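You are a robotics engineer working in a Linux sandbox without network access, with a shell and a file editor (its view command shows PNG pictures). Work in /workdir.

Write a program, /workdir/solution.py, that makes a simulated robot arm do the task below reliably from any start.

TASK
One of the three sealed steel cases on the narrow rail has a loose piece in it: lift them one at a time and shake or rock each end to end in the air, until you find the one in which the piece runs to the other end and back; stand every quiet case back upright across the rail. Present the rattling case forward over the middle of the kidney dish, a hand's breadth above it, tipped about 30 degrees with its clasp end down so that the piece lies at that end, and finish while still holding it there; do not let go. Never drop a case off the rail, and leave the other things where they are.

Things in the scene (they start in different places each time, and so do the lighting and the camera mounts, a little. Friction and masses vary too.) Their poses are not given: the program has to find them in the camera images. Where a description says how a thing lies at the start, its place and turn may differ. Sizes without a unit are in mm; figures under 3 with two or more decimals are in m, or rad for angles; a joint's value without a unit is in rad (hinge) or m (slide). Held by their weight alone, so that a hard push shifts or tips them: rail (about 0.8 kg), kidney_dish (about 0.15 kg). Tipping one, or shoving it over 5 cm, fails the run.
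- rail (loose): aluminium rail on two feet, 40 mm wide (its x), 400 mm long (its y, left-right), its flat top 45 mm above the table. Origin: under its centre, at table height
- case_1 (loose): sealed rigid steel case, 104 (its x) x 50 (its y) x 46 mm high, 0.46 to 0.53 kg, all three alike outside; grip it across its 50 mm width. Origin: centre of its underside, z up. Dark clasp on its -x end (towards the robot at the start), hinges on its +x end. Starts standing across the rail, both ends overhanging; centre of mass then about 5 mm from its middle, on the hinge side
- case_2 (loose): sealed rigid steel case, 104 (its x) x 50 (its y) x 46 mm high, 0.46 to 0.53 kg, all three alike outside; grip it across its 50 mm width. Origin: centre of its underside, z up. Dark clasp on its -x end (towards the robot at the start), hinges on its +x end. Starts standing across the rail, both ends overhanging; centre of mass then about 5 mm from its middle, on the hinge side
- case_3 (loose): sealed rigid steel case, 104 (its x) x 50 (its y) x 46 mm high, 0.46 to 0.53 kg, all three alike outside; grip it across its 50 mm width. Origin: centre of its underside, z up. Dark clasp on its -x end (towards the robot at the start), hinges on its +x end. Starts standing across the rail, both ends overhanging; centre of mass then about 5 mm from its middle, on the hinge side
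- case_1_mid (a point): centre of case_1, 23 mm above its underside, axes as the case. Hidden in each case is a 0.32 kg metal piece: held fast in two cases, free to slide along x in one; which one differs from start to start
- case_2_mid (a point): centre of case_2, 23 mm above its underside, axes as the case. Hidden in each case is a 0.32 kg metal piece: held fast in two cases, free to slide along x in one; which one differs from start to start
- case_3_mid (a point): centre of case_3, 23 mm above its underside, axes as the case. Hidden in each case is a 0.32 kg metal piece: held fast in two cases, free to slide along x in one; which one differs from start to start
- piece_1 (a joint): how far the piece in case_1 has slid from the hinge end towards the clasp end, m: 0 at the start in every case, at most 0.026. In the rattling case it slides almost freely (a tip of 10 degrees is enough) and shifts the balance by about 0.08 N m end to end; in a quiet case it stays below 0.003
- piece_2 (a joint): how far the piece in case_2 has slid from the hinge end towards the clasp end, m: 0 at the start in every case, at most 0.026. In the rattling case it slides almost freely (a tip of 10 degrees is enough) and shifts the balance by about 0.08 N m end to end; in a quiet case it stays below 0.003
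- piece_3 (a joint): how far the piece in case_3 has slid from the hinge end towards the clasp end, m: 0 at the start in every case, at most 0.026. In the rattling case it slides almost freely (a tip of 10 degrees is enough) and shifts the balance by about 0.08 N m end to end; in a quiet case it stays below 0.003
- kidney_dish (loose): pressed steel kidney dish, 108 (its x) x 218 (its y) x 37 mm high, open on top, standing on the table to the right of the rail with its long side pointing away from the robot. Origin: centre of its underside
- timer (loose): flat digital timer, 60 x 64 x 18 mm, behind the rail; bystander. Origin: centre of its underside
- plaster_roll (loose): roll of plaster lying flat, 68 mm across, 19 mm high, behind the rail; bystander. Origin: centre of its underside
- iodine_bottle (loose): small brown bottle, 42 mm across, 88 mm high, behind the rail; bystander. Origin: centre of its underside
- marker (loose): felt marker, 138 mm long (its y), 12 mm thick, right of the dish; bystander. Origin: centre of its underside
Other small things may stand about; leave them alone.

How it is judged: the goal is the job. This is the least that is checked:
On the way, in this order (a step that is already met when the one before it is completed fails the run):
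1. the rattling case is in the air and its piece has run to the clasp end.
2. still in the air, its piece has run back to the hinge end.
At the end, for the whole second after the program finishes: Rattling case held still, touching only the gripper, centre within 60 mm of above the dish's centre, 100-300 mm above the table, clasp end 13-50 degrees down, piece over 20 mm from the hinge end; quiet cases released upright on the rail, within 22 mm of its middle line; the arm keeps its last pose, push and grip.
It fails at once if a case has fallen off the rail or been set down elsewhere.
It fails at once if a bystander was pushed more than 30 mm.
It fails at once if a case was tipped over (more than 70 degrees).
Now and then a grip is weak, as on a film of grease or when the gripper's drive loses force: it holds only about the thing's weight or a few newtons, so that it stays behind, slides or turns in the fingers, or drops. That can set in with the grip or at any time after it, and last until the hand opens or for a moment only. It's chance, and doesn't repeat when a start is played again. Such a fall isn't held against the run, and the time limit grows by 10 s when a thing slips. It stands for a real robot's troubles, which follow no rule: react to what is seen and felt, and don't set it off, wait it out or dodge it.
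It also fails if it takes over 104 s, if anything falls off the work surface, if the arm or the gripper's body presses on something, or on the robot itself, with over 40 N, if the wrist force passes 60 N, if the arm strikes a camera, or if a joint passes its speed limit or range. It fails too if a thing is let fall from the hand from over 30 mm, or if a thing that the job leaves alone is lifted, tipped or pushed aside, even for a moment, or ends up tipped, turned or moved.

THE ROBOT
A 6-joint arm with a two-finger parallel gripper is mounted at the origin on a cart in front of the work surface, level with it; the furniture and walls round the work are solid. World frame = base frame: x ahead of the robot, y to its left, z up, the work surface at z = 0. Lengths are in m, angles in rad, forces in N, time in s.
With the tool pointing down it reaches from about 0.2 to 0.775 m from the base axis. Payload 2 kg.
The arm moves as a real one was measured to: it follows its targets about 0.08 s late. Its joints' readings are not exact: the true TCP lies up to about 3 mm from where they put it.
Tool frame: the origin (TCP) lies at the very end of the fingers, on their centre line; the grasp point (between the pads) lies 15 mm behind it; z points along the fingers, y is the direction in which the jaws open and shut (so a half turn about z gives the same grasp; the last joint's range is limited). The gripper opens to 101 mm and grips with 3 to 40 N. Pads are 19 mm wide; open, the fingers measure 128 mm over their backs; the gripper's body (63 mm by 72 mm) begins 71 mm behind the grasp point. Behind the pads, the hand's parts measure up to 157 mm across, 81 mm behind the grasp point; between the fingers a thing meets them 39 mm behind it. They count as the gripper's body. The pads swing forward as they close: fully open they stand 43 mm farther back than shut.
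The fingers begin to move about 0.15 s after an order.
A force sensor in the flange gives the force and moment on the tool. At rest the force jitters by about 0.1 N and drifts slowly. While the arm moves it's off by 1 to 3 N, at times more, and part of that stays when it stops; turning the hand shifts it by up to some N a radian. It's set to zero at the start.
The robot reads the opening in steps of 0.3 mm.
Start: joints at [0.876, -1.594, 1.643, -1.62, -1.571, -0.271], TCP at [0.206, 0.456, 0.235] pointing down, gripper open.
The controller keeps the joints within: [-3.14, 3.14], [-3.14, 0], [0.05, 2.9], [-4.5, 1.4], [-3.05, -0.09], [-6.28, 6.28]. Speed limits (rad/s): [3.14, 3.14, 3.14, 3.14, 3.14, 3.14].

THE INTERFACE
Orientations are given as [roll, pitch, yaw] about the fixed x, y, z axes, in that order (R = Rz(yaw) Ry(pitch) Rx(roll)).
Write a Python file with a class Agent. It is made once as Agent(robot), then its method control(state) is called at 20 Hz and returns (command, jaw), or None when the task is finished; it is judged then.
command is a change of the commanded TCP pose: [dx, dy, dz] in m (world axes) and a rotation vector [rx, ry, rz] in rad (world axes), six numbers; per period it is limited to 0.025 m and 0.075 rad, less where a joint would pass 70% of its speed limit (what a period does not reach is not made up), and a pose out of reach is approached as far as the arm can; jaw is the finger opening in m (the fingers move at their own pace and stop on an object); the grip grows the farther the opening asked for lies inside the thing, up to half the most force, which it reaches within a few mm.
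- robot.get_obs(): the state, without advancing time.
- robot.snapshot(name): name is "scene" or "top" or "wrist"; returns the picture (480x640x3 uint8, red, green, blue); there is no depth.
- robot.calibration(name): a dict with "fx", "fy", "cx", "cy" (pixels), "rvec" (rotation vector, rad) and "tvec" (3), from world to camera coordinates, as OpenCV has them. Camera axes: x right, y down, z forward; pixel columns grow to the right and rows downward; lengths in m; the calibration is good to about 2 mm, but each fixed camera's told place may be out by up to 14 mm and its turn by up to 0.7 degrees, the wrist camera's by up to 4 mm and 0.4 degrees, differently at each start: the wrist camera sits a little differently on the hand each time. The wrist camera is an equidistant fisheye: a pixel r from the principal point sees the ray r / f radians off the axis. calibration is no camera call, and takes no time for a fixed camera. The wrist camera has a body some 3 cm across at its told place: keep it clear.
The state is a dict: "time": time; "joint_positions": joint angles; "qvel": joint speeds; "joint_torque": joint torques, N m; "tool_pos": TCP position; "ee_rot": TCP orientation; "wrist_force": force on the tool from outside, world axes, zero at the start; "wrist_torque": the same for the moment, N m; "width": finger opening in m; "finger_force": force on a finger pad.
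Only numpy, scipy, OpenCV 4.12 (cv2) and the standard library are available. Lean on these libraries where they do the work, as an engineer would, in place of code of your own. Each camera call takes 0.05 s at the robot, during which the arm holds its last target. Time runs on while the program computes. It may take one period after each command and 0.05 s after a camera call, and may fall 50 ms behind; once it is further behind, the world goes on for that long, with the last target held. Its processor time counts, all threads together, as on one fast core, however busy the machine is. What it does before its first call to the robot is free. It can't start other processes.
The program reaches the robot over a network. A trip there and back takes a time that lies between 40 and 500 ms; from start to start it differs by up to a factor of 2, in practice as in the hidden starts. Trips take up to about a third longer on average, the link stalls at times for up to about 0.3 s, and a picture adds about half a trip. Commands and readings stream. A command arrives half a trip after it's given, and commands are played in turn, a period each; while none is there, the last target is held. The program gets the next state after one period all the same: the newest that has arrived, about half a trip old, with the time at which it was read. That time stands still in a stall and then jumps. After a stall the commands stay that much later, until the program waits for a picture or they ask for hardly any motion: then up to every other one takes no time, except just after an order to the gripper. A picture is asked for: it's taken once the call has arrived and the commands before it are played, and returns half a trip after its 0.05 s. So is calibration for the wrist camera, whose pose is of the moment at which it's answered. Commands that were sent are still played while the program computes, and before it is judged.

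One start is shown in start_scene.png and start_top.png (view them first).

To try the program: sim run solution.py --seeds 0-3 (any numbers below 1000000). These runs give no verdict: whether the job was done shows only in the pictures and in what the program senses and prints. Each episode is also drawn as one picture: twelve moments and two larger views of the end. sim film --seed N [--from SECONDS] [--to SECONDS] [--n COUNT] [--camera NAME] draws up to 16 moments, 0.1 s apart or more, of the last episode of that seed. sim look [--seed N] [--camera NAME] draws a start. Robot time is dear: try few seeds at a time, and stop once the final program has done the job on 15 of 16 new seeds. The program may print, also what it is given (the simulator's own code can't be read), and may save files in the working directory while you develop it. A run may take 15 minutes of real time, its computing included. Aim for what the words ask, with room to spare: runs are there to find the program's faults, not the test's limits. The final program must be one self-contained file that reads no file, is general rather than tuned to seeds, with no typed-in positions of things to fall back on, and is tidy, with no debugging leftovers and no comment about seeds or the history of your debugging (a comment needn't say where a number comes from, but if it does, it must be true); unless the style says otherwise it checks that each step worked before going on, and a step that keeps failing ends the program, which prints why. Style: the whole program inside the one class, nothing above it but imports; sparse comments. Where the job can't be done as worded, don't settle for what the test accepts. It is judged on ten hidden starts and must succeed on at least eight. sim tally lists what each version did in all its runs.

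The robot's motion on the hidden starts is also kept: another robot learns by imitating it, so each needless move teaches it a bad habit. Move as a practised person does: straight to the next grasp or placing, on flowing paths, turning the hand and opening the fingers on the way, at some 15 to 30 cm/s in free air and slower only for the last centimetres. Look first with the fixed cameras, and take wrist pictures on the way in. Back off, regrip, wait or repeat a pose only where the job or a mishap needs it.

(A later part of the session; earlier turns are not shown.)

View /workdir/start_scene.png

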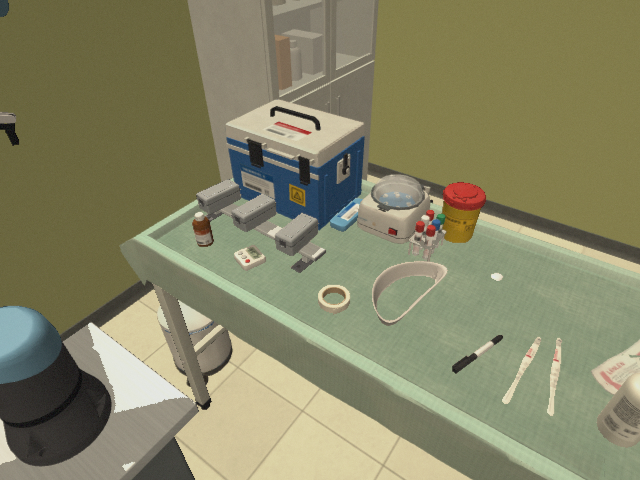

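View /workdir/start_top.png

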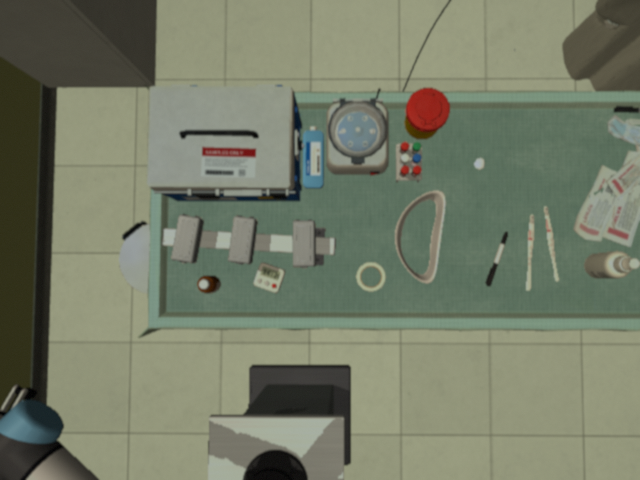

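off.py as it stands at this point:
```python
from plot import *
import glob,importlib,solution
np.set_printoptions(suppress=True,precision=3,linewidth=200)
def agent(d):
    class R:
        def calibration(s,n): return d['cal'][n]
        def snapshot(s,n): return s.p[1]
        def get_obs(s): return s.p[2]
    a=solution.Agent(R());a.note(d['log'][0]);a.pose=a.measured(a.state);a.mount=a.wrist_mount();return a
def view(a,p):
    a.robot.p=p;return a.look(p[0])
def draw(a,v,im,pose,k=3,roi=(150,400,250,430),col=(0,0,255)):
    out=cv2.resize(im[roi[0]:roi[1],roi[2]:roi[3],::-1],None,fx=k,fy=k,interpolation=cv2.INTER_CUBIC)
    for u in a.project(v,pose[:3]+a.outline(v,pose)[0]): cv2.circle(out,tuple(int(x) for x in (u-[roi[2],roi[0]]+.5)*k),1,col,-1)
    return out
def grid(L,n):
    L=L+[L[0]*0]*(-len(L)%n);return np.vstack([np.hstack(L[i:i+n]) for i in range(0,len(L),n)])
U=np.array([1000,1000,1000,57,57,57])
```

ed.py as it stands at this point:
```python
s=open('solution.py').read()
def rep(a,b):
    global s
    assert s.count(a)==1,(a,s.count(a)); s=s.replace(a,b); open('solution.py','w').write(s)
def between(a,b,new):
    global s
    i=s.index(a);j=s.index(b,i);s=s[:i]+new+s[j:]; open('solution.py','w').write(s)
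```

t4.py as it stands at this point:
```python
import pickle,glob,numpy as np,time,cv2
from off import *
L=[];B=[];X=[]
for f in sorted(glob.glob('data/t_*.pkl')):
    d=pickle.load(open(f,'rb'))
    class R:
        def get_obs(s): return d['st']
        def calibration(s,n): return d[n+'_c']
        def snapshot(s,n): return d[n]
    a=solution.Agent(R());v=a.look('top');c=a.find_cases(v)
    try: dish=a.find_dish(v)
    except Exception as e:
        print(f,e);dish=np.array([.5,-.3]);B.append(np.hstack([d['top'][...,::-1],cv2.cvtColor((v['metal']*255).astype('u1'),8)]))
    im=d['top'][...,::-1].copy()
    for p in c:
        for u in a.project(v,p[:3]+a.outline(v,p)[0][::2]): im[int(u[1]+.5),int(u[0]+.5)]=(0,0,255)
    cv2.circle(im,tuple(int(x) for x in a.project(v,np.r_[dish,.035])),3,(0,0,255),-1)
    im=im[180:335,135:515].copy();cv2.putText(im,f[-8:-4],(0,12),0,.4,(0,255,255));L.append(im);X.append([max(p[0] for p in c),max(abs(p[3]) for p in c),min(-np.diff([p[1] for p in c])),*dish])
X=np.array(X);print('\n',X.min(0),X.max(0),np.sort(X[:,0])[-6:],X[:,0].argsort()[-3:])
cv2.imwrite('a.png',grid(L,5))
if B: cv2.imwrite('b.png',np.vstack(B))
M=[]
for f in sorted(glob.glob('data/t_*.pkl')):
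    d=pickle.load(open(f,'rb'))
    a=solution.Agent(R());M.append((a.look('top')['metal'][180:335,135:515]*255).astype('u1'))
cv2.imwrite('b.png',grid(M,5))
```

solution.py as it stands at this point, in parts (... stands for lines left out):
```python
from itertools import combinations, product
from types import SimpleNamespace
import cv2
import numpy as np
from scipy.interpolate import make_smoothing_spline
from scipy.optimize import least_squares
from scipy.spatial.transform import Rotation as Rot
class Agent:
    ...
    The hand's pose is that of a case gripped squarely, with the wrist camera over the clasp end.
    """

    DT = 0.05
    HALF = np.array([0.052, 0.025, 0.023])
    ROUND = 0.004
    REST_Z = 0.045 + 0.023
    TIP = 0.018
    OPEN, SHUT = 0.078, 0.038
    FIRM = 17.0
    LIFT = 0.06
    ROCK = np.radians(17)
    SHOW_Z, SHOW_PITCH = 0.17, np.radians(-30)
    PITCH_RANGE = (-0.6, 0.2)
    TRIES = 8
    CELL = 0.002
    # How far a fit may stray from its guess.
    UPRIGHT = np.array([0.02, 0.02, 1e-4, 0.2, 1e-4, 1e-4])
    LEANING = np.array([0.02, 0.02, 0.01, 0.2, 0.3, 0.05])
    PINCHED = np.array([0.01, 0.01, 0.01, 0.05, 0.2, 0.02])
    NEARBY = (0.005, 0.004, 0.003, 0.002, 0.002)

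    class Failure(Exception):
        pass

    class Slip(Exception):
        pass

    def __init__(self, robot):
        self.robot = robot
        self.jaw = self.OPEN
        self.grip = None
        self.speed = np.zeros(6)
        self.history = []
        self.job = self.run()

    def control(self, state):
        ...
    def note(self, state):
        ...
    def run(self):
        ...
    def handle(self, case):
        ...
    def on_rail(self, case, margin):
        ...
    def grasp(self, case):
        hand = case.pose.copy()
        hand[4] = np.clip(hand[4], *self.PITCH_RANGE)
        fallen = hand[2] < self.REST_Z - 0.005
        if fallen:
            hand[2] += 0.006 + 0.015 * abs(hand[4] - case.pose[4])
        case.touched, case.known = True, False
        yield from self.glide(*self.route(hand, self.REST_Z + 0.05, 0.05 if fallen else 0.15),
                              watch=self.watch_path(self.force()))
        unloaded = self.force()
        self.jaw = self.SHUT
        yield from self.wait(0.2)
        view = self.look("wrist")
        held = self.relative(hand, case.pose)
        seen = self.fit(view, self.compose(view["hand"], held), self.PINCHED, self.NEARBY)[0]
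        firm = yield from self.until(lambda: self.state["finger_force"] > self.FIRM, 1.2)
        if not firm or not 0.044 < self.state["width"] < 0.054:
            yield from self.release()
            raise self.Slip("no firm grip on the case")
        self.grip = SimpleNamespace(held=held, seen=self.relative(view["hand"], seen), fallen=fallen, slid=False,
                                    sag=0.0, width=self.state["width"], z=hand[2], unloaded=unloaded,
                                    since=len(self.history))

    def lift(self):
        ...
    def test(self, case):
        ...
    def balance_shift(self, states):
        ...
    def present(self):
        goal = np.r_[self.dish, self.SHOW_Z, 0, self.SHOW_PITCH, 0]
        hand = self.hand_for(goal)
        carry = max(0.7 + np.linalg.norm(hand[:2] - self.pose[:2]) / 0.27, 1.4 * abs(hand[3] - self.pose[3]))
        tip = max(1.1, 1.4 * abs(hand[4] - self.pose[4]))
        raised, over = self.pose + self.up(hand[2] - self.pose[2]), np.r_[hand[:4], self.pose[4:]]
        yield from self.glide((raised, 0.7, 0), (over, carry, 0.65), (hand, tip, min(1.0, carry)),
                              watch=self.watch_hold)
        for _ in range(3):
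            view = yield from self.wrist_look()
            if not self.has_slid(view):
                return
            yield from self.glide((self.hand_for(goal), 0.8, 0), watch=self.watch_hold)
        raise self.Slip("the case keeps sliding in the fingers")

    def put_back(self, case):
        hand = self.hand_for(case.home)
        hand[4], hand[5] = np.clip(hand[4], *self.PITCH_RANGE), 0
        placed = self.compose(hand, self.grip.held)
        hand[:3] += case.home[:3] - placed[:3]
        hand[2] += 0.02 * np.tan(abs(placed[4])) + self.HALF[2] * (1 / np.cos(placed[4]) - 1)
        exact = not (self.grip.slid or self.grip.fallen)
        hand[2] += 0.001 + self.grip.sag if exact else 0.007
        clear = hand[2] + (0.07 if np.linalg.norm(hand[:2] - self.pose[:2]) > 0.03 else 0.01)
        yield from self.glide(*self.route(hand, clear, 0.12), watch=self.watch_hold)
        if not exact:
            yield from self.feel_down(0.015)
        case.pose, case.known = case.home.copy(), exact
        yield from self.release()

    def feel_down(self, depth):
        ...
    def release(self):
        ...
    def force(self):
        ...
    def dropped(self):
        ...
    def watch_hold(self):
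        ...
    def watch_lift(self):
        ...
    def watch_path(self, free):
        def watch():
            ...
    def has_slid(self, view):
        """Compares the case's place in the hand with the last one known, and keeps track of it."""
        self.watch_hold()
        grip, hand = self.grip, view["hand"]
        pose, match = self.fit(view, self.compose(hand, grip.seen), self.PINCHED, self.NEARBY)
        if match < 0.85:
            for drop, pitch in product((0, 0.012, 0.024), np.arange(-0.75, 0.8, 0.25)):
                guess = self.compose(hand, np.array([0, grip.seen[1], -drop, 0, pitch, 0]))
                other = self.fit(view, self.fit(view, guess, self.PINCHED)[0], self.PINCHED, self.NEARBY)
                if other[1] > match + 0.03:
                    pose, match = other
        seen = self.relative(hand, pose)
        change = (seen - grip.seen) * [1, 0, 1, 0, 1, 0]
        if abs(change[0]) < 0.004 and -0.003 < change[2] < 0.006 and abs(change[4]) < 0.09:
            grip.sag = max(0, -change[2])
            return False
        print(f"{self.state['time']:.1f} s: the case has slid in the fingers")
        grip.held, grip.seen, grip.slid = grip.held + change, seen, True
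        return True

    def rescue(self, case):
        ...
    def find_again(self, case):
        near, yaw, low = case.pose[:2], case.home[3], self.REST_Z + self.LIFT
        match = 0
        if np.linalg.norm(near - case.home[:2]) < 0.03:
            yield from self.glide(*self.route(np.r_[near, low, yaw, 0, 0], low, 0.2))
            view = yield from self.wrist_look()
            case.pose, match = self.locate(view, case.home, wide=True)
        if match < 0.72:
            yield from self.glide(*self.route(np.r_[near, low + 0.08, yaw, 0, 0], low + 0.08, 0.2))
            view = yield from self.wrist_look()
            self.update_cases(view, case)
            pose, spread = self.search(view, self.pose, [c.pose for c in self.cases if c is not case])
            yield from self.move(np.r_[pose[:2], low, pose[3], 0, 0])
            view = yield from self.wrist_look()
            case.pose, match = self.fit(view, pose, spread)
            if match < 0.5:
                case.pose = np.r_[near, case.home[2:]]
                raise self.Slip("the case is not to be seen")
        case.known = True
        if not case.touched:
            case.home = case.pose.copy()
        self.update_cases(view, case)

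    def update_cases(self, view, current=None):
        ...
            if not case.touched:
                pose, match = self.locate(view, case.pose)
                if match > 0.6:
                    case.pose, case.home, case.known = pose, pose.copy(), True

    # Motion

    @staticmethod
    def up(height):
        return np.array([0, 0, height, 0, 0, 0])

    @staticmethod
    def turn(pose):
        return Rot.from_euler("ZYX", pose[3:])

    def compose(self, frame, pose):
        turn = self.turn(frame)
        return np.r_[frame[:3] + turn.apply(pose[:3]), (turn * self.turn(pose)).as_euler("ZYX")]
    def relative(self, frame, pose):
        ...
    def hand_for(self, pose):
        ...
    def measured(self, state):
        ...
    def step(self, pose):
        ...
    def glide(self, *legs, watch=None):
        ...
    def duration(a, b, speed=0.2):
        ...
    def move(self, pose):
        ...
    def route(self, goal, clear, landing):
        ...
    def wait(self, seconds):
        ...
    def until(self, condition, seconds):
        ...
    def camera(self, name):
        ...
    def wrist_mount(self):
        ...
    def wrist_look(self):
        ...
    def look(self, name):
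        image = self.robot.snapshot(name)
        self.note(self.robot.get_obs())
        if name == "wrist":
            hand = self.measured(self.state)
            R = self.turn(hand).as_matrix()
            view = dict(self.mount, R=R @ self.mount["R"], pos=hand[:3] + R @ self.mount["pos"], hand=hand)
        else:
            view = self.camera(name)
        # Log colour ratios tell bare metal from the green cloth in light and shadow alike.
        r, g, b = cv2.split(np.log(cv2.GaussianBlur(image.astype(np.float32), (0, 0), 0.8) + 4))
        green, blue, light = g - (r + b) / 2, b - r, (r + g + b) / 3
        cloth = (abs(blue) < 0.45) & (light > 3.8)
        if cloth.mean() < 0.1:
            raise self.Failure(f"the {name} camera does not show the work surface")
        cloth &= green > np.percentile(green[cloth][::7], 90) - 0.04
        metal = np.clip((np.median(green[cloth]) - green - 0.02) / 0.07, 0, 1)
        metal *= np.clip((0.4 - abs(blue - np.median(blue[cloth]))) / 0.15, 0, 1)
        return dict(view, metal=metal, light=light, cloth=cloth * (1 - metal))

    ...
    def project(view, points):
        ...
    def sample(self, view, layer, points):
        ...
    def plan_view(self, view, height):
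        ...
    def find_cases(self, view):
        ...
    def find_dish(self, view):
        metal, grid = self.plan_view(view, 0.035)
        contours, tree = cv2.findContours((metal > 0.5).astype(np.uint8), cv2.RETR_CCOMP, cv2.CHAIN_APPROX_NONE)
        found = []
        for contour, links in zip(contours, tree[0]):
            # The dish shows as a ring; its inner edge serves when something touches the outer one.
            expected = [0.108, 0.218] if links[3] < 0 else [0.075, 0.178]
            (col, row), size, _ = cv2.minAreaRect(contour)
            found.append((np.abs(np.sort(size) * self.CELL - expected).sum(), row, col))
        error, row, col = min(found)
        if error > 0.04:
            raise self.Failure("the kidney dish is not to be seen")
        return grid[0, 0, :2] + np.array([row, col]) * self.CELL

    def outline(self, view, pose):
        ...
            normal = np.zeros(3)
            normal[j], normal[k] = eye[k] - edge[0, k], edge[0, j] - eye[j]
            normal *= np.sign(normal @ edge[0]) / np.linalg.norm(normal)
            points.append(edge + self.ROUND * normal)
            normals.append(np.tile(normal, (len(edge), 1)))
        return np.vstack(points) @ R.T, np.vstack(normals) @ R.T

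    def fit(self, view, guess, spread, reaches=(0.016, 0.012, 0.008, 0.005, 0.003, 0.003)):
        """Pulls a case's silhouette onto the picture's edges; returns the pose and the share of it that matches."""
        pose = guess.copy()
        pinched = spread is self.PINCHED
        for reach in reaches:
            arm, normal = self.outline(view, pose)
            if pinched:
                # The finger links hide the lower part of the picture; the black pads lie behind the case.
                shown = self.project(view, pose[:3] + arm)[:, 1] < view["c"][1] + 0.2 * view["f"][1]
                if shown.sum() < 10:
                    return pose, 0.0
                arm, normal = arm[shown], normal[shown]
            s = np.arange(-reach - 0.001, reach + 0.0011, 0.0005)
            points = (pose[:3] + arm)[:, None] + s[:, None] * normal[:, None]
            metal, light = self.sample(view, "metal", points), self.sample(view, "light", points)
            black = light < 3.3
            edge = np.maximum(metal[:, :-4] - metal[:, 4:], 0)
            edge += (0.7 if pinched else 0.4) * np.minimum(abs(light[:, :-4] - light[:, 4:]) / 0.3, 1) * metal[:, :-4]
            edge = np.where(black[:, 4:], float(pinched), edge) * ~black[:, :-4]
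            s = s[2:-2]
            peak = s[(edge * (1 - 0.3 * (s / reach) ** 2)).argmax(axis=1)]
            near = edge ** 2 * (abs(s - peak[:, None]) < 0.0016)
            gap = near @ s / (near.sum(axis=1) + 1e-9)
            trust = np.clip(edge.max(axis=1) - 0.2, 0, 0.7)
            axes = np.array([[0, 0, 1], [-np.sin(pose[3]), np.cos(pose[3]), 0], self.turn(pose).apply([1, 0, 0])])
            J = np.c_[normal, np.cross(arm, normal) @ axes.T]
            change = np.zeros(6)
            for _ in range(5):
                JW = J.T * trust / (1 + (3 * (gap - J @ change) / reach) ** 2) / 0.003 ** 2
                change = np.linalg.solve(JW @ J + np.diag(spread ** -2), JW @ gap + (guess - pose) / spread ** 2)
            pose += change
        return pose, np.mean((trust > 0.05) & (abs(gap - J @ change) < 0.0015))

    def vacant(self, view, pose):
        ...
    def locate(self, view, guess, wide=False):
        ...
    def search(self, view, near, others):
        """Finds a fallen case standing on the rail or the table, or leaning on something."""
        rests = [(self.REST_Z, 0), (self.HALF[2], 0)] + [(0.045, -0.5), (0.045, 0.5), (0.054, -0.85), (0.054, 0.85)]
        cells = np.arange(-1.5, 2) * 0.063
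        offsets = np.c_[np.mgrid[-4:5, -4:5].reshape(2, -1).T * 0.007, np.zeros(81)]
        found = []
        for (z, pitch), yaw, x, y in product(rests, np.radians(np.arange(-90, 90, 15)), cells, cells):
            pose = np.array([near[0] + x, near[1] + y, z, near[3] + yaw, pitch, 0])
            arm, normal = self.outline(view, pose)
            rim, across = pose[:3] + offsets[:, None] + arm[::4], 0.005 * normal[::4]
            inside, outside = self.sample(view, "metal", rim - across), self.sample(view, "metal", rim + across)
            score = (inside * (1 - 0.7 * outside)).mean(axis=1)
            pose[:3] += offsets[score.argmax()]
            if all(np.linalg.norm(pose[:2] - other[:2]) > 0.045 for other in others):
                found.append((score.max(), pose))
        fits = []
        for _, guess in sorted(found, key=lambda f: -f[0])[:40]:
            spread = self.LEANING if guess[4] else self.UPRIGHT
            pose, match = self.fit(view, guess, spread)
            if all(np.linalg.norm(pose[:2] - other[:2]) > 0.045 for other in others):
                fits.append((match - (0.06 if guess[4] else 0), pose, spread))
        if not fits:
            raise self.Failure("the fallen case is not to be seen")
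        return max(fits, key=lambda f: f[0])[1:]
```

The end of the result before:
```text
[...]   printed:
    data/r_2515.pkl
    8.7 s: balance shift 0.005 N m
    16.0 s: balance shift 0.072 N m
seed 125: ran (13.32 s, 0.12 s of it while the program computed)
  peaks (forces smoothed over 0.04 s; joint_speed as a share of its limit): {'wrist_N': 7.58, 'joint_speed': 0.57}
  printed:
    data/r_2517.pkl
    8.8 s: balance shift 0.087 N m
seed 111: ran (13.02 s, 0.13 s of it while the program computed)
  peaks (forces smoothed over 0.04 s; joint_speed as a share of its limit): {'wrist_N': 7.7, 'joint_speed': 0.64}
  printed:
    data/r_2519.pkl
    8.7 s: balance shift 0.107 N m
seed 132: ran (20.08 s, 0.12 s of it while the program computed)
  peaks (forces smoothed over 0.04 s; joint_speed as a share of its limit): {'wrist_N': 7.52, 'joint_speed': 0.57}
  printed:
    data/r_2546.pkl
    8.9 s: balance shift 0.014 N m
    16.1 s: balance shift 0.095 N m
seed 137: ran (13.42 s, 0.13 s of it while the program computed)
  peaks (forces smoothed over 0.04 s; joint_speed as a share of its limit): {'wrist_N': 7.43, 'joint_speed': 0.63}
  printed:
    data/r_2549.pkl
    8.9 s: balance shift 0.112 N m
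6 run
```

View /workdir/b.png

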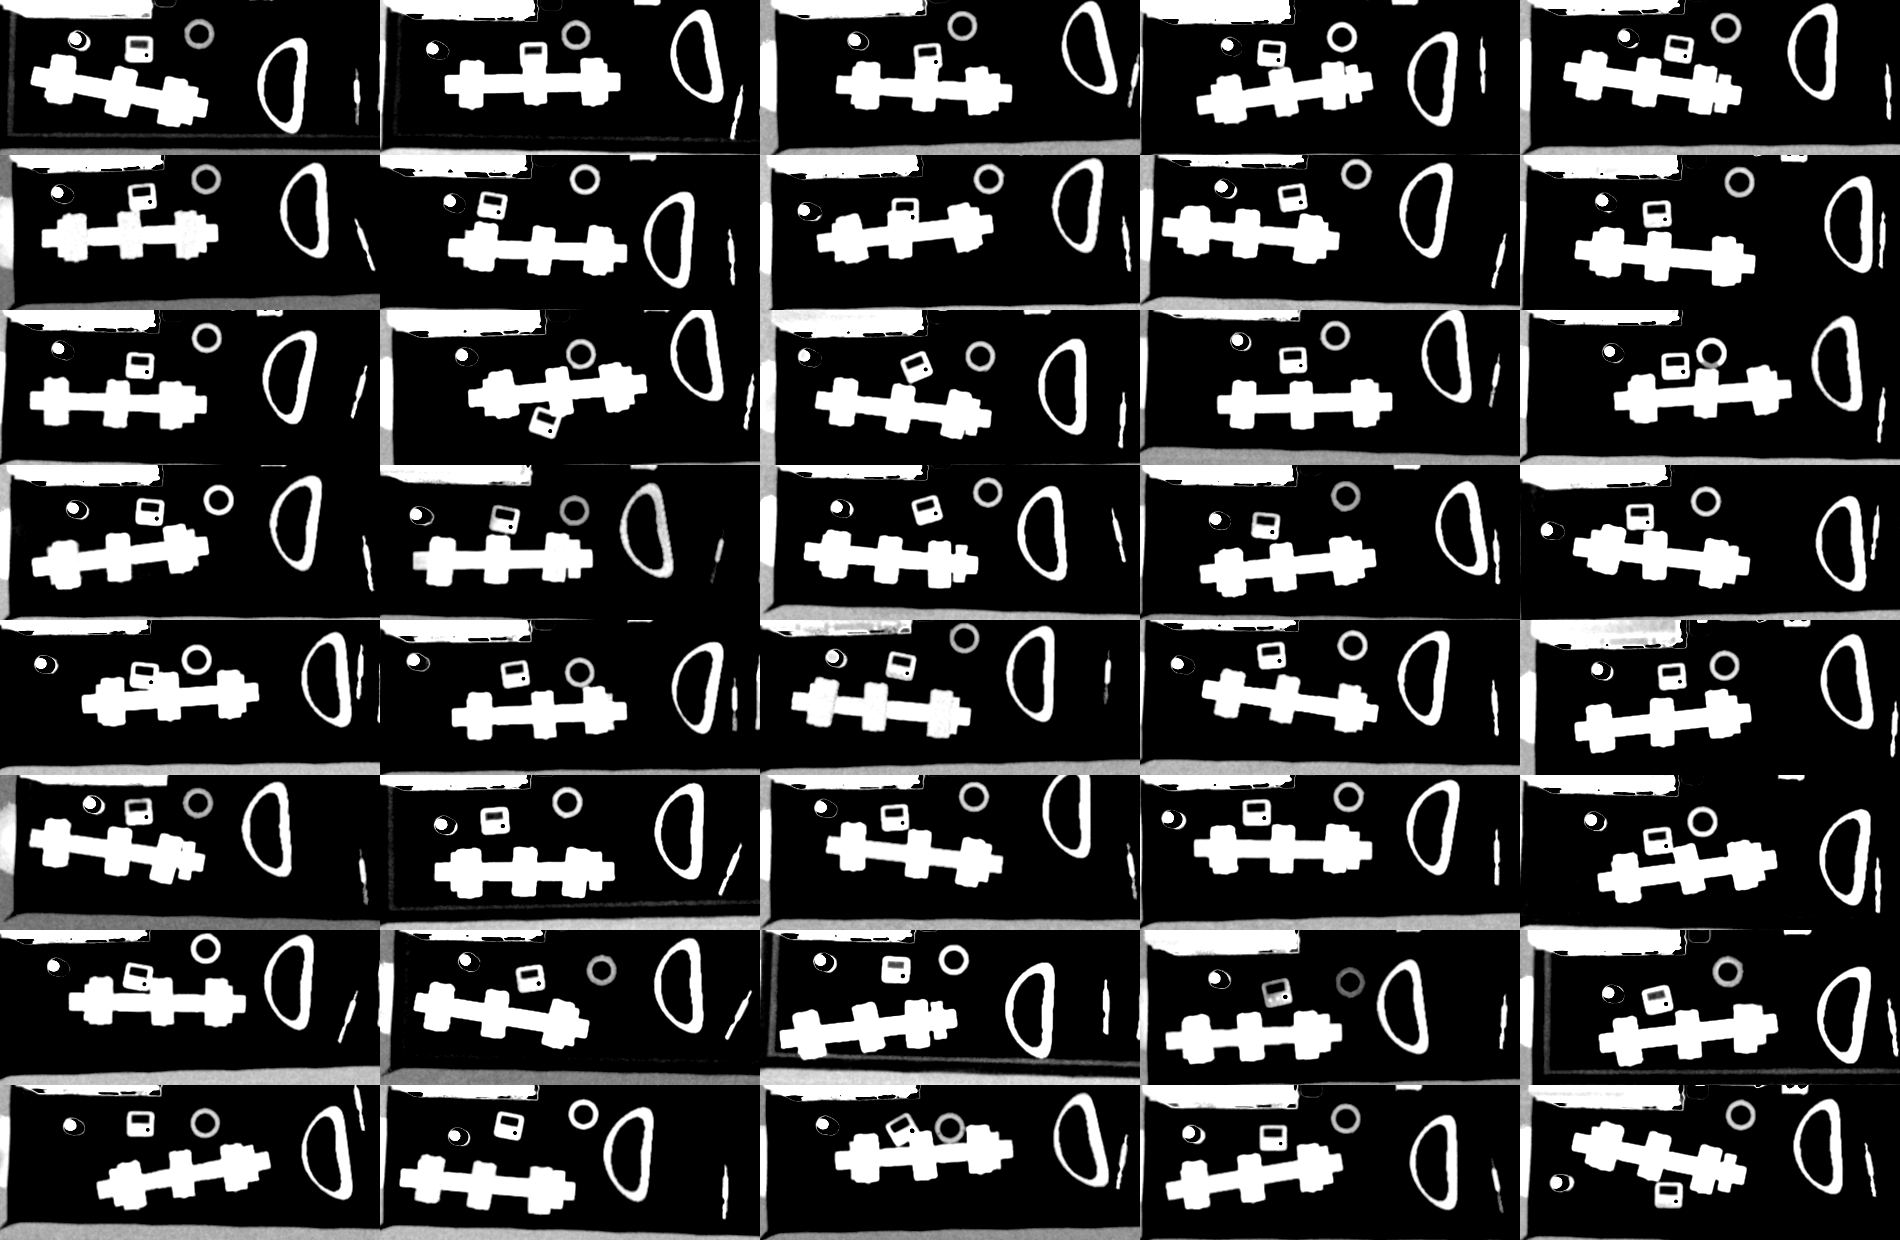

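```bash
cd /workdir; cat > t7.py <<'E'
from off import *
import sys
for f in sys.argv[1:]:
    d=load(f);a=agent(d);v=view(a,d['pics'][0]);r=a.find_cases(v);dish=a.find_dish(v)
    v=view(a,d['pics'][1]);s,m=a.locate(v,r[0],wide=True);sh=(s-r[0])*[1,1,0,0,0,0]
    print(f,s[:2],(sh[:2]*1000).round(),[(((a.locate(v,x+sh)[0]-x-sh)*U)[[0,1,3]].round().tolist(),round(float(a.locate(v,x+sh)[1]),2)) for x in r])
    for p in d['pics'][2:]:
        tag=d['log'][p[3]-1]['tag'];v=view(a,p)
        if 'find' in tag: continue
        pose,m=a.fit(v,v['hand'],a.PINCHED,a.NEARBY);print('    ',tag[7:14],(a.relative(v['hand'],pose)*U).round(1),round(m,2))
E
python3 t7.py data/r_*
t(){ (cat solution.py devtail.py; sed "s/%s/$2/" tam.py) > dev_$1.py; sim run dev_$1.py --seeds $1 | cut -c1-330; }
t 3 "('present',22,3,0.056)"; t 125 "('present',29,3,0.056)"; t 111 "('present',46,3,0.056)"; rm dev_*
```

```text
data/r_2514.pkl [0.569 0.109] [-5.  8.] [([-0.0, 0.0, 0.0], 0.9), ([-1.0, -0.0, 0.0], 0.99), ([-1.0, -2.0, -1.0], 0.99)]
     grasp/w [ 0.1 -0.6  1.4 -0.   1.9  0. ] 1.0
     test/wr [-1.3 -0.   3.5  0.1 -2.9  0.1] 1.0
     grasp/w [-0.7  1.4  2.3  0.  -1.4  0.1] 0.99
     test/wr [-1.2 -0.1  2.7  0.2 -1.2  0. ] 0.99
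     present [-1.2 -0.1  2.4  0.2 -1.5  0.1] 0.97
data/r_2515.pkl [0.517 0.14 ] [ 6. 19.] [([-0.0, 0.0, 0.0], 0.89), ([-1.0, -1.0, -0.0], 0.99), ([-2.0, -2.0, -0.0], 0.93)]
     grasp/w [-0.4 -0.7  1.6 -0.1 -0.7  0.1] 0.96
     test/wr [-0.3  0.6  1.4 -0.1 -0.3  0.1] 0.97
     grasp/w [ 0.2  1.4  0.7 -0.1 -1.7  0. ] 0.99
     test/wr [-0.1  0.5  1.9 -0.  -1.6  0. ] 0.97
     present [-0.   0.6  0.6  0.  -0.5  0. ] 1.0
data/r_2517.pkl [0.521 0.189] [10. -1.] [([0.0, -0.0, 0.0], 0.92), ([-1.0, -0.0, -0.0], 0.95), ([-3.0, -0.0, -1.0], 0.75)]
     grasp/w [-1.3  0.2  1.7 -0.1 -4.5  0.1] 0.96
     test/wr [-0.8  2.2  1.4  0.  -0.9 -0. ] 0.97
     present [-1.3  1.8  2.5  0.1 -0.9  0.1] 0.96
data/r_2519.pkl [0.521 0.037] [-4. 13.] [([0.0, 0.0, 0.0], 0.92), ([2.0, -1.0, 1.0], 0.95), ([3.0, -3.0, 0.0], 0.87)]
     grasp/w [ 0.6  0.2  0.2  0.3 -0.3 -0. ] 0.97
     test/wr [-0.1  1.4  1.3  0.3 -1.4  0. ] 0.97
     present [ 0.1  1.3  1.3  0.2 -0.7  0.1] 0.99
data/r_2546.pkl [0.438 0.17 ] [-10.  10.] [([-0.0, 0.0, 0.0], 0.91), ([-1.0, -1.0, -1.0], 0.91), ([-2.0, -3.0, -1.0], 0.94)]
     grasp/w [-1.3  0.3  3.1  0.3 -4.3  0. ] 0.96
     test/wr [-0.1  2.4  1.4 -0.2 -0.7  0. ] 0.99
     grasp/w [ 0.   2.6  1.7  0.1 -0.8 -0.1] 1.0
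     test/wr [ 0.1  2.3  1.7  0.1 -0.4 -0. ] 1.0
     present [-0.1  2.3  1.5  0.1 -2.1  0.1] 1.0
data/r_2549.pkl [0.517 0.063] [ 8. -8.] [([0.0, -0.0, 1.0], 0.95), ([1.0, 0.0, -0.0], 0.98), ([-1.0, -0.0, 1.0], 0.8)]
     grasp/w [ 0.6 -0.2 -0.7 -0.3 -1.2  0. ] 0.97
     test/wr [ 0.4  2.3  0.2 -0.4 -1.9 -0. ] 0.97
     present [ 0.2  2.1  0.8 -0.  -1.5 -0. ] 0.99
seed 3: ran (4.86 s, 0.2 s of it while the program computed)
  peaks (forces smoothed over 0.04 s; joint_speed as a share of its limit): {'wrist_N': 0.47, 'joint_speed': 0.58}
  printed:
    data/r_2637.pkl
    stopped: the wrist camera does not find the first case
seed 3 drawn, picture: /workdir/pics/film_81_3.png
1 run
seed 125: ran (24.47 s, 0.95 s of it while the program computed)
  peaks (forces smoothed over 0.04 s; joint_speed as a share of its limit): {'wrist_N': 7.58, 'joint_speed': 0.57}
  printed:
    data/r_2659.pkl
    8.8 s: balance shift 0.099 N m
    10.9 s: the case has left the fingers
    21.7 s: the case has slid in the fingers
seed 125 drawn, picture: /workdir/pics/film_82_125.png
1 run
seed 111: ran (56.63 s, 4.57 s of it while the program computed)
  peaks (forces smoothed over 0.04 s; joint_speed as a share of its limit): {'wrist_N': 47.01, 'joint_speed': 0.64}
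  printed:
    data/r_2681.pkl
    8.7 s: balance shift 0.107 N m
    11.7 s: the case has left the fingers
    18.0 s: the fingers have met something
    23.7 s: the fingers have met something
    31.0 s: no firm grip on the case
    37.2 s: the fingers have met something
    43.0 s: the fingers have met something
    49.4 s: no firm grip on the case
    55.2 s: the fingers have met something
    stopped: the case keeps slipping
seed 111 drawn, picture: /workdir/pics/film_83_111.png
1 run
```

```bash
cd /workdir; python3 - <<'E'
from off import *
d=load('data/r_2637.pkl');a=agent(d);v=view(a,d['pics'][0]);r=a.find_cases(v);print(r,a.find_dish(v))
L=[d['pics'][0][1][...,::-1],cv2.cvtColor((v['metal']*255).astype('u1'),8)]
v=view(a,d['pics'][1]);L+=[d['pics'][1][1][...,::-1],cv2.cvtColor((v['metal']*255).astype('u1'),8)]
print(a.locate(v,r[0],wide=True))
cv2.imwrite('a.png',grid(L,2))
L=[]
for f in ('data/r_2659.pkl','data/r_2681.pkl'):
    d=load(f);L+=[p[1][...,::-1] for p in d['pics'][4:10]][:6];L+=[L[0]*0]*(-len(L)%3)
cv2.imwrite('b.png',cv2.resize(grid(L,3),None,fx=.8,fy=.8))
E
```

View /workdir/a.png

View /workdir/b.png

View /workdir/pics/film_82_125.png

```text
[array([ 0.461,  0.164,  0.068, -0.058, -0.   ,  0.   ]), array([0.471, 0.031, 0.068, 0.041, 0.   , 0.   ]), array([ 0.472, -0.084,  0.068,  0.152, -0.   , -0.   ])] [ 0.564 -0.316]
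(array([ 0.461,  0.172,  0.068, -0.067, -0.   , -0.   ]), np.float64(0.3793103448275862))
```

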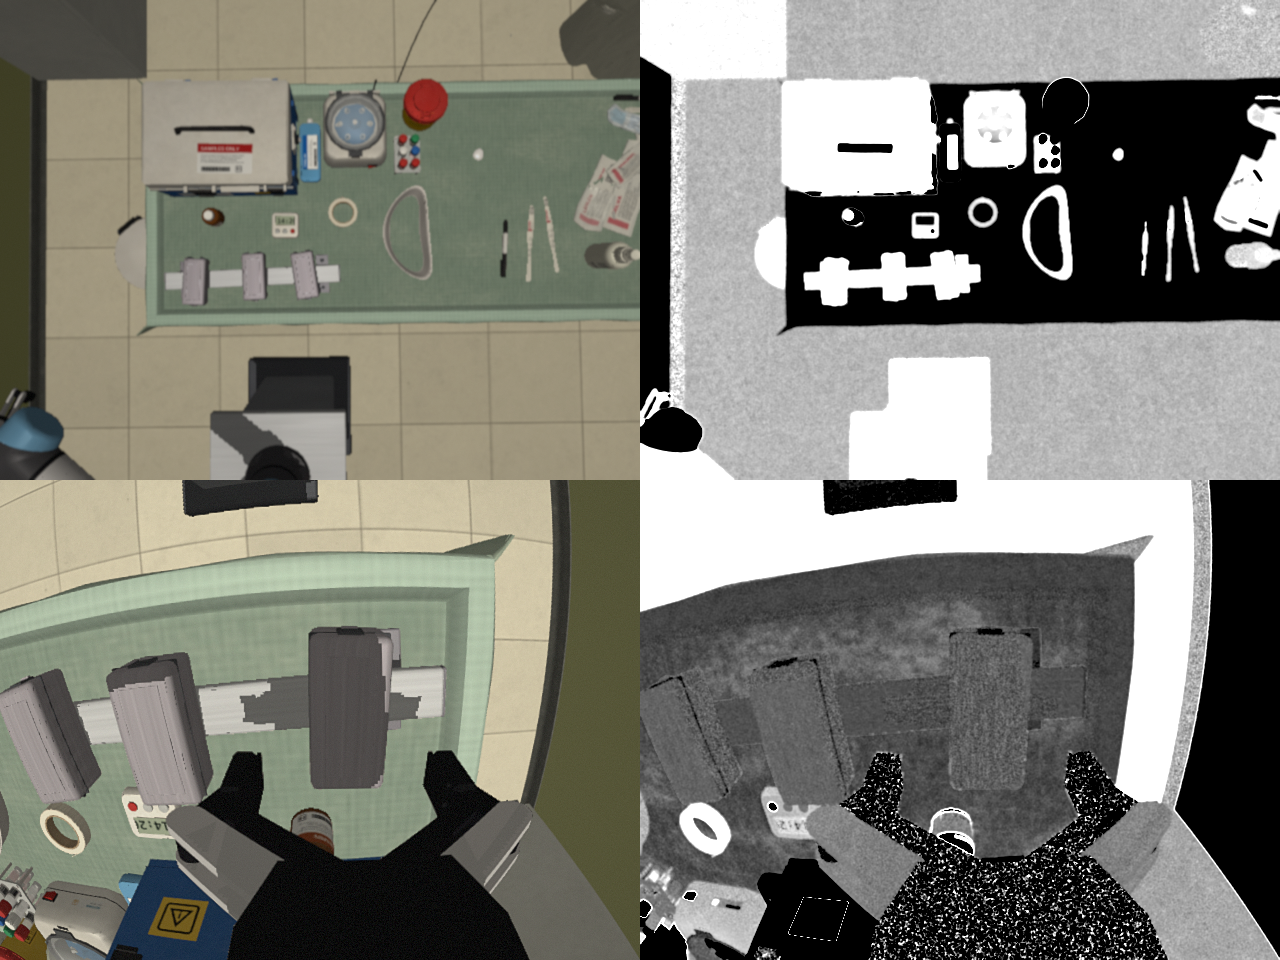

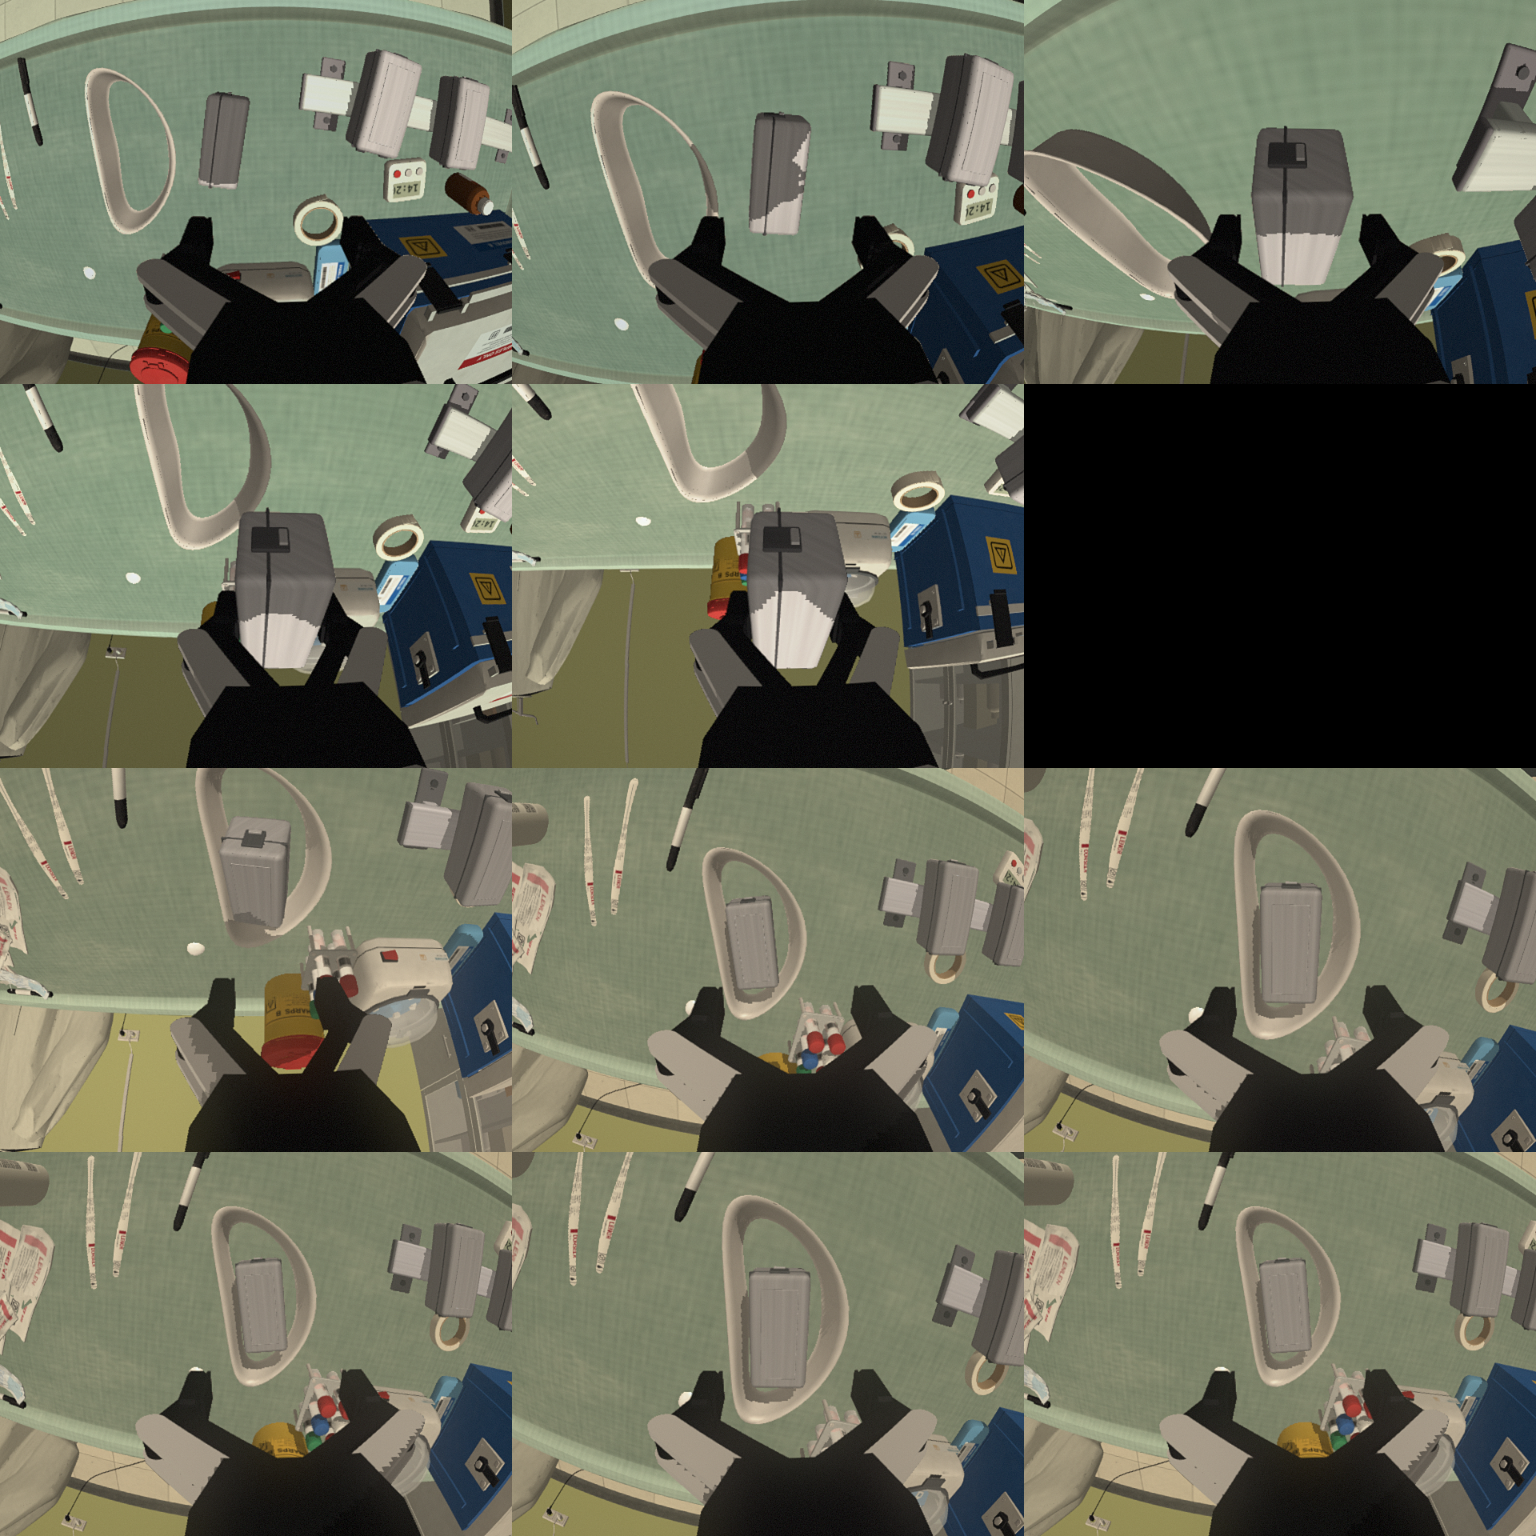

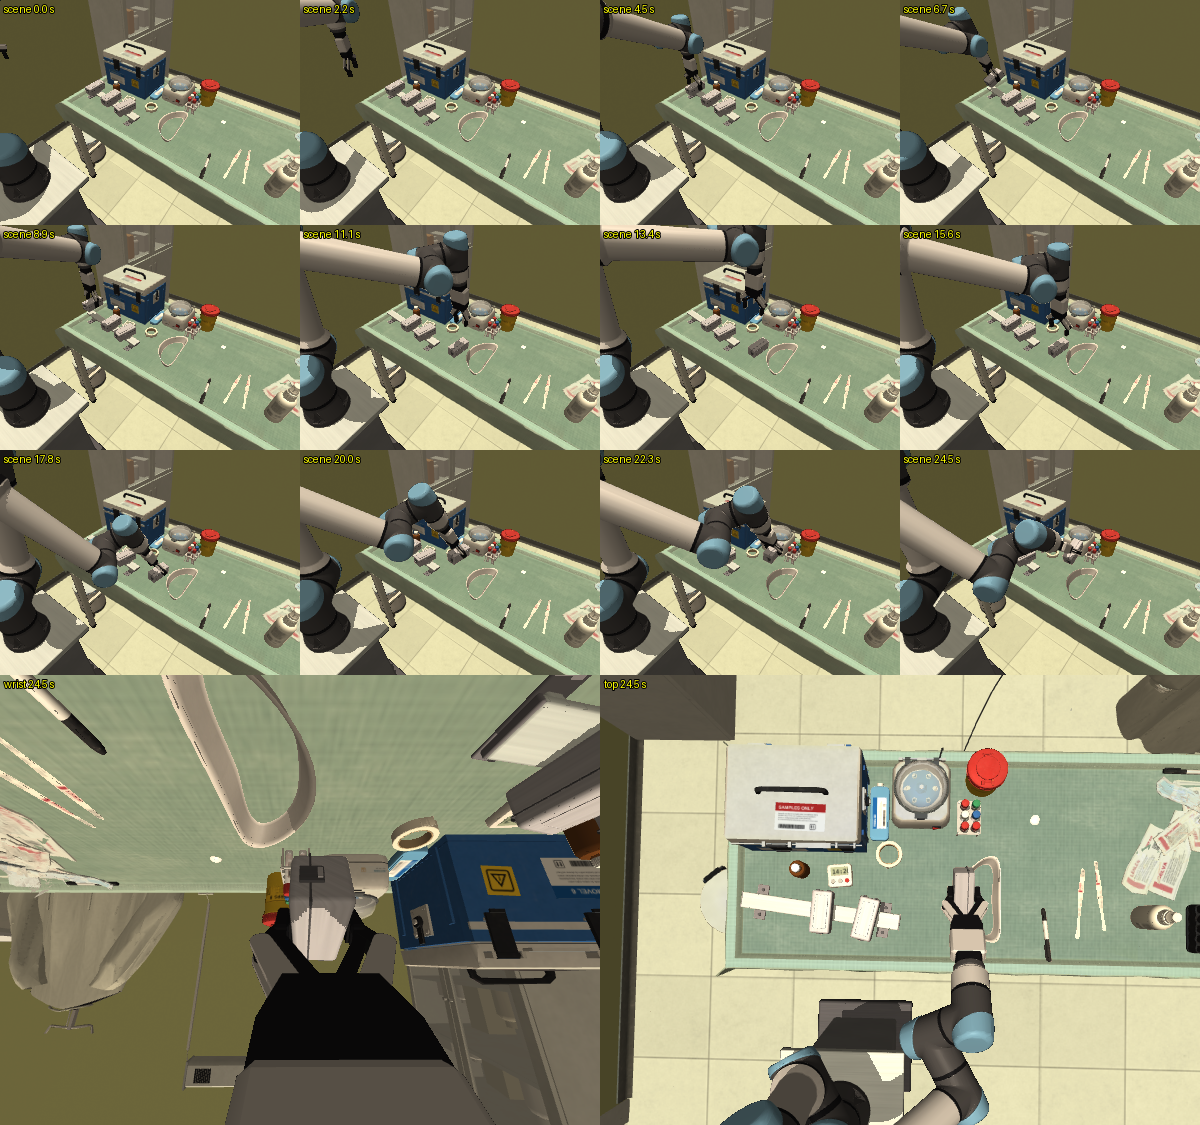

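```bash
cd /workdir; python3 - <<'E'
from ed import *
rep("        self.history = []\n","        self.history = []\n        self.cloth = {}\n")
between("        cloth = (abs(blue) < 0.45)","    @staticmethod\n    def project",'''        if name not in self.cloth:
            middle = np.dstack([green, blue, light])[80:320:3, 160:480:3].reshape(-1, 3)
            middle = middle[(abs(middle[:, 1]) < 0.45) & (middle[:, 2] > 3.8)]
            if len(middle) < 500:
                raise self.Failure(f"the {name} camera does not show the work surface")
            self.cloth[name] = np.median(middle[middle[:, 0] > np.percentile(middle[:, 0], 85) - 0.04], axis=0)
        pale, tint = self.cloth[name][0] - green, abs(self.cloth[name][1] - blue)
        metal = np.clip((pale - 0.02) / 0.07, 0, 1) * np.clip((0.4 - tint) / 0.15, 0, 1)
        cloth = (abs(pale) < 0.04) & (tint < 0.12) & (light > 3.8)
        return dict(view, metal=metal, light=light, cloth=cloth.astype(np.float32))

''')
rep('''    PINCHED = np.array([0.01, 0.01, 0.01, 0.05, 0.2, 0.02])
    NEARBY = (0.005, 0.004, 0.003, 0.002, 0.002)
''','''    RESTING = np.array([0.01, 0.01, 0.01, 0.05, 0.003, 0.02])
    PINCHED = np.array([0.01, 0.01, 0.01, 0.05, 0.2, 0.02])
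    # How far from the silhouette it looks for edges, pass by pass.
    FAR = (0.016, 0.012, 0.008, 0.005, 0.003, 0.003)
    NEAR = (0.005, 0.004, 0.003, 0.002, 0.002)
''')
rep("reaches=(0.016, 0.012, 0.008, 0.005, 0.003, 0.003)):","reaches=FAR, pinched=False):")
rep("        pinched = spread is self.PINCHED\n","")
rep("held), self.PINCHED, self.NEARBY)[0]","held), self.RESTING, self.NEAR, True)[0]")
rep("grip.seen), self.PINCHED, self.NEARBY)","grip.seen), self.PINCHED, self.NEAR, True)")
rep('''np.array([0, grip.seen[1], -drop, 0, pitch, 0]))
                other = self.fit(view, self.fit(view, guess, self.PINCHED)[0], self.PINCHED, self.NEARBY)
''','''np.array([0, grip.seen[1], -drop, 0, pitch, grip.held[5]]))
                other = self.fit(view, guess, self.PINCHED, self.FAR + self.NEAR[-2:], True)
''')
rep('''        hand[4] = np.clip(hand[4], *self.PITCH_RANGE)
        fallen = hand[2] < self.REST_Z - 0.005
        if fallen:
            hand[2] += 0.006 + 0.015 * abs(hand[4] - case.pose[4])
''','''        hand[4], hand[5] = np.clip(hand[4], *self.PITCH_RANGE), 0
        fallen = hand[2] < self.REST_Z - 0.005
        if fallen:
            hand[2] += 0.006 + 0.015 * abs(hand[4] - case.pose[4])
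            if np.all(abs(hand[:2] - self.dish) < [0.12, 0.09]):
                hand[2] = max(hand[2], self.DISH_RIM + 0.011)
''')
rep("    TIP = 0.018\n","    DISH_RIM = 0.037\n    TIP = 0.018\n")
rep("self.plan_view(view, 0.035)","self.plan_view(view, self.DISH_RIM)")
rep("self.SHOW_PITCH, 0]","self.SHOW_PITCH, self.grip.held[5]]")
rep('''                raise self.Slip("the case is not to be seen")
''','''                raise self.Slip("the case is not to be seen")
            if abs(case.pose[5]) > 0.8 and not case.rattles:
                raise self.Failure("the case has fallen on its side and cannot be stood up")
''')
between("        rests = [","        cells =",'''        rests = [(self.REST_Z, 0, 0), (self.HALF[2], 0, 0), (self.HALF[1], 0, np.pi / 2)]
        rests += [(0.045, -0.5, 0), (0.045, 0.5, 0), (0.054, -0.85, 0), (0.054, 0.85, 0)]
''')
rep("for (z, pitch), yaw","for (z, pitch, roll), yaw")
rep("near[3] + yaw, pitch, 0])","near[3] + yaw, pitch, roll])")
rep('''            if all(np.linalg.norm(pose[:2] - other[:2]) > 0.045 for other in others):
                fits''','''            lowest = pose[2] - abs(self.turn(pose).as_matrix()[2]) @ self.HALF
            if lowest > -0.008 and all(np.linalg.norm(pose[:2] - other[:2]) > 0.045 for other in others):
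                fits''')
rep("Finds a fallen case standing on the rail or the table, or leaning on something.","Finds a fallen case: standing on the rail or the table, lying on its side or leaning on something.")
E
python3 t4.py; sed -i 's/a.NEARBY)/a.NEAR,True)/; s/a.PINCHED,/a.RESTING if "grasp" in tag else a.PINCHED,/' t7.py; python3 t7.py data/r_25* data/r_2637.pkl; python3 - <<'E'
from off import *
for f in ('data/r_2659.pkl','data/r_2681.pkl'):
    d=load(f);a=agent(d);view(a,d['pics'][1])
    for p in d['pics']:
        if 'find' in d['log'][p[3]-1]['tag']:
            v=view(a,p);pose,sp=a.search(v,v['hand'],[]);print(f,v['hand'],pose,a.fit(v,pose,sp)[1]);break
E
```

```text

 [ 0.47   0.044  0.102  0.504 -0.466] [ 0.574  0.279  0.132  0.611 -0.25 ] [0.525 0.526 0.531 0.533 0.536 0.574] [11  7 39]
data/r_2514.pkl [0.569 0.109] [-5.  8.] [([-0.0, 0.0, 0.0], 0.9), ([-1.0, -0.0, -0.0], 0.99), ([-1.0, -2.0, -0.0], 0.98)]
     grasp/w [-0.3 -0.5  1.8 -0.1  0.   0.1] 0.99
     test/wr [-1.3 -0.   3.5  0.1 -2.9  0.1] 1.0
     grasp/w [-0.5  1.4  2.1  0.  -0.   0.1] 0.97
     test/wr [-1.2 -0.1  2.7  0.2 -1.2  0. ] 0.99
     present [-1.2 -0.1  2.4  0.2 -1.5  0.1] 0.97
data/r_2515.pkl [0.517 0.14 ] [ 6. 19.] [([0.0, -0.0, -0.0], 0.89), ([-1.0, -1.0, -0.0], 0.99), ([-2.0, -2.0, -0.0], 0.93)]
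     grasp/w [-0.3 -0.6  1.5 -0.1 -0.   0.1] 0.97
     test/wr [-0.3  0.6  1.4 -0.1 -0.3  0.1] 0.97
     grasp/w [ 0.4  1.4  0.6 -0.1 -0.   0. ] 0.96
     test/wr [-0.1  0.5  1.9 -0.  -1.6  0. ] 0.97
     present [-0.1  0.5  0.8  0.  -0.5  0. ] 1.0
data/r_2517.pkl [0.521 0.189] [10. -1.] [([0.0, -0.0, -1.0], 0.93), ([-1.0, -0.0, -1.0], 0.95), ([-3.0, -0.0, -1.0], 0.75)]
     grasp/w [-0.1  0.2  0.5  0.  -0.   0. ] 0.96
     test/wr [-0.8  2.2  1.4  0.  -0.9 -0. ] 0.97
     present [-1.1  1.8  2.5  0.2 -0.8  0.1] 0.96
data/r_2519.pkl [0.521 0.037] [-4. 13.] [([-0.0, 0.0, 0.0], 0.91), ([2.0, -1.0, 1.0], 0.95), ([3.0, -3.0, 0.0], 0.86)]
     grasp/w [ 0.7  0.2  0.1  0.2 -0.  -0. ] 0.97
     test/wr [-0.1  1.4  1.5  0.2 -1.2  0. ] 0.95
     present [ 0.2  1.3  1.3  0.1 -0.3  0.1] 1.0
data/r_2546.pkl [0.438 0.17 ] [-10.  10.] [([-0.0, 0.0, 0.0], 0.92), ([-1.0, -1.0, -1.0], 0.91), ([-2.0, -3.0, -1.0], 0.95)]
     grasp/w [-0.1  0.1  1.9  0.4  0.   0. ] 0.94
     test/wr [-0.1  2.4  1.4 -0.2 -0.7  0. ] 0.99
     grasp/w [ 0.2  2.7  1.5  0.2 -0.  -0. ] 0.99
     test/wr [ 0.1  2.3  1.7  0.1 -0.4 -0. ] 1.0
     present [-0.2  2.2  1.8  0.  -1.7  0.1] 0.99
data/r_2549.pkl [0.517 0.063] [ 8. -8.] [([0.0, -0.0, 1.0], 0.95), ([1.0, 0.0, -1.0], 0.97), ([-1.0, -0.0, 1.0], 0.8)]
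     grasp/w [ 0.7 -0.1 -0.4 -0.2 -0.   0. ] 0.93
     test/wr [ 0.4  2.3  0.2 -0.4 -1.9 -0. ] 0.97
     present [ 0.4  2.1  0.5 -0.  -1.6 -0. ] 0.99
data/r_2637.pkl [0.461 0.172] [-1.  8.] [([-0.0, 0.0, 1.0], 0.94), ([0.0, -1.0, -1.0], 0.97), ([-0.0, -3.0, -0.0], 0.91)]
data/r_2659.pkl [ 0.552 -0.184  0.208 -0.042 -0.    -0.   ] [ 0.535 -0.228  0.025 -0.196  0.     1.571] 0.9827586206896551
data/r_2681.pkl [ 0.597 -0.393  0.208  0.175  0.    -0.   ] [ 0.629 -0.413  0.023  0.284 -0.     0.   ] 0.8793103448275862
```

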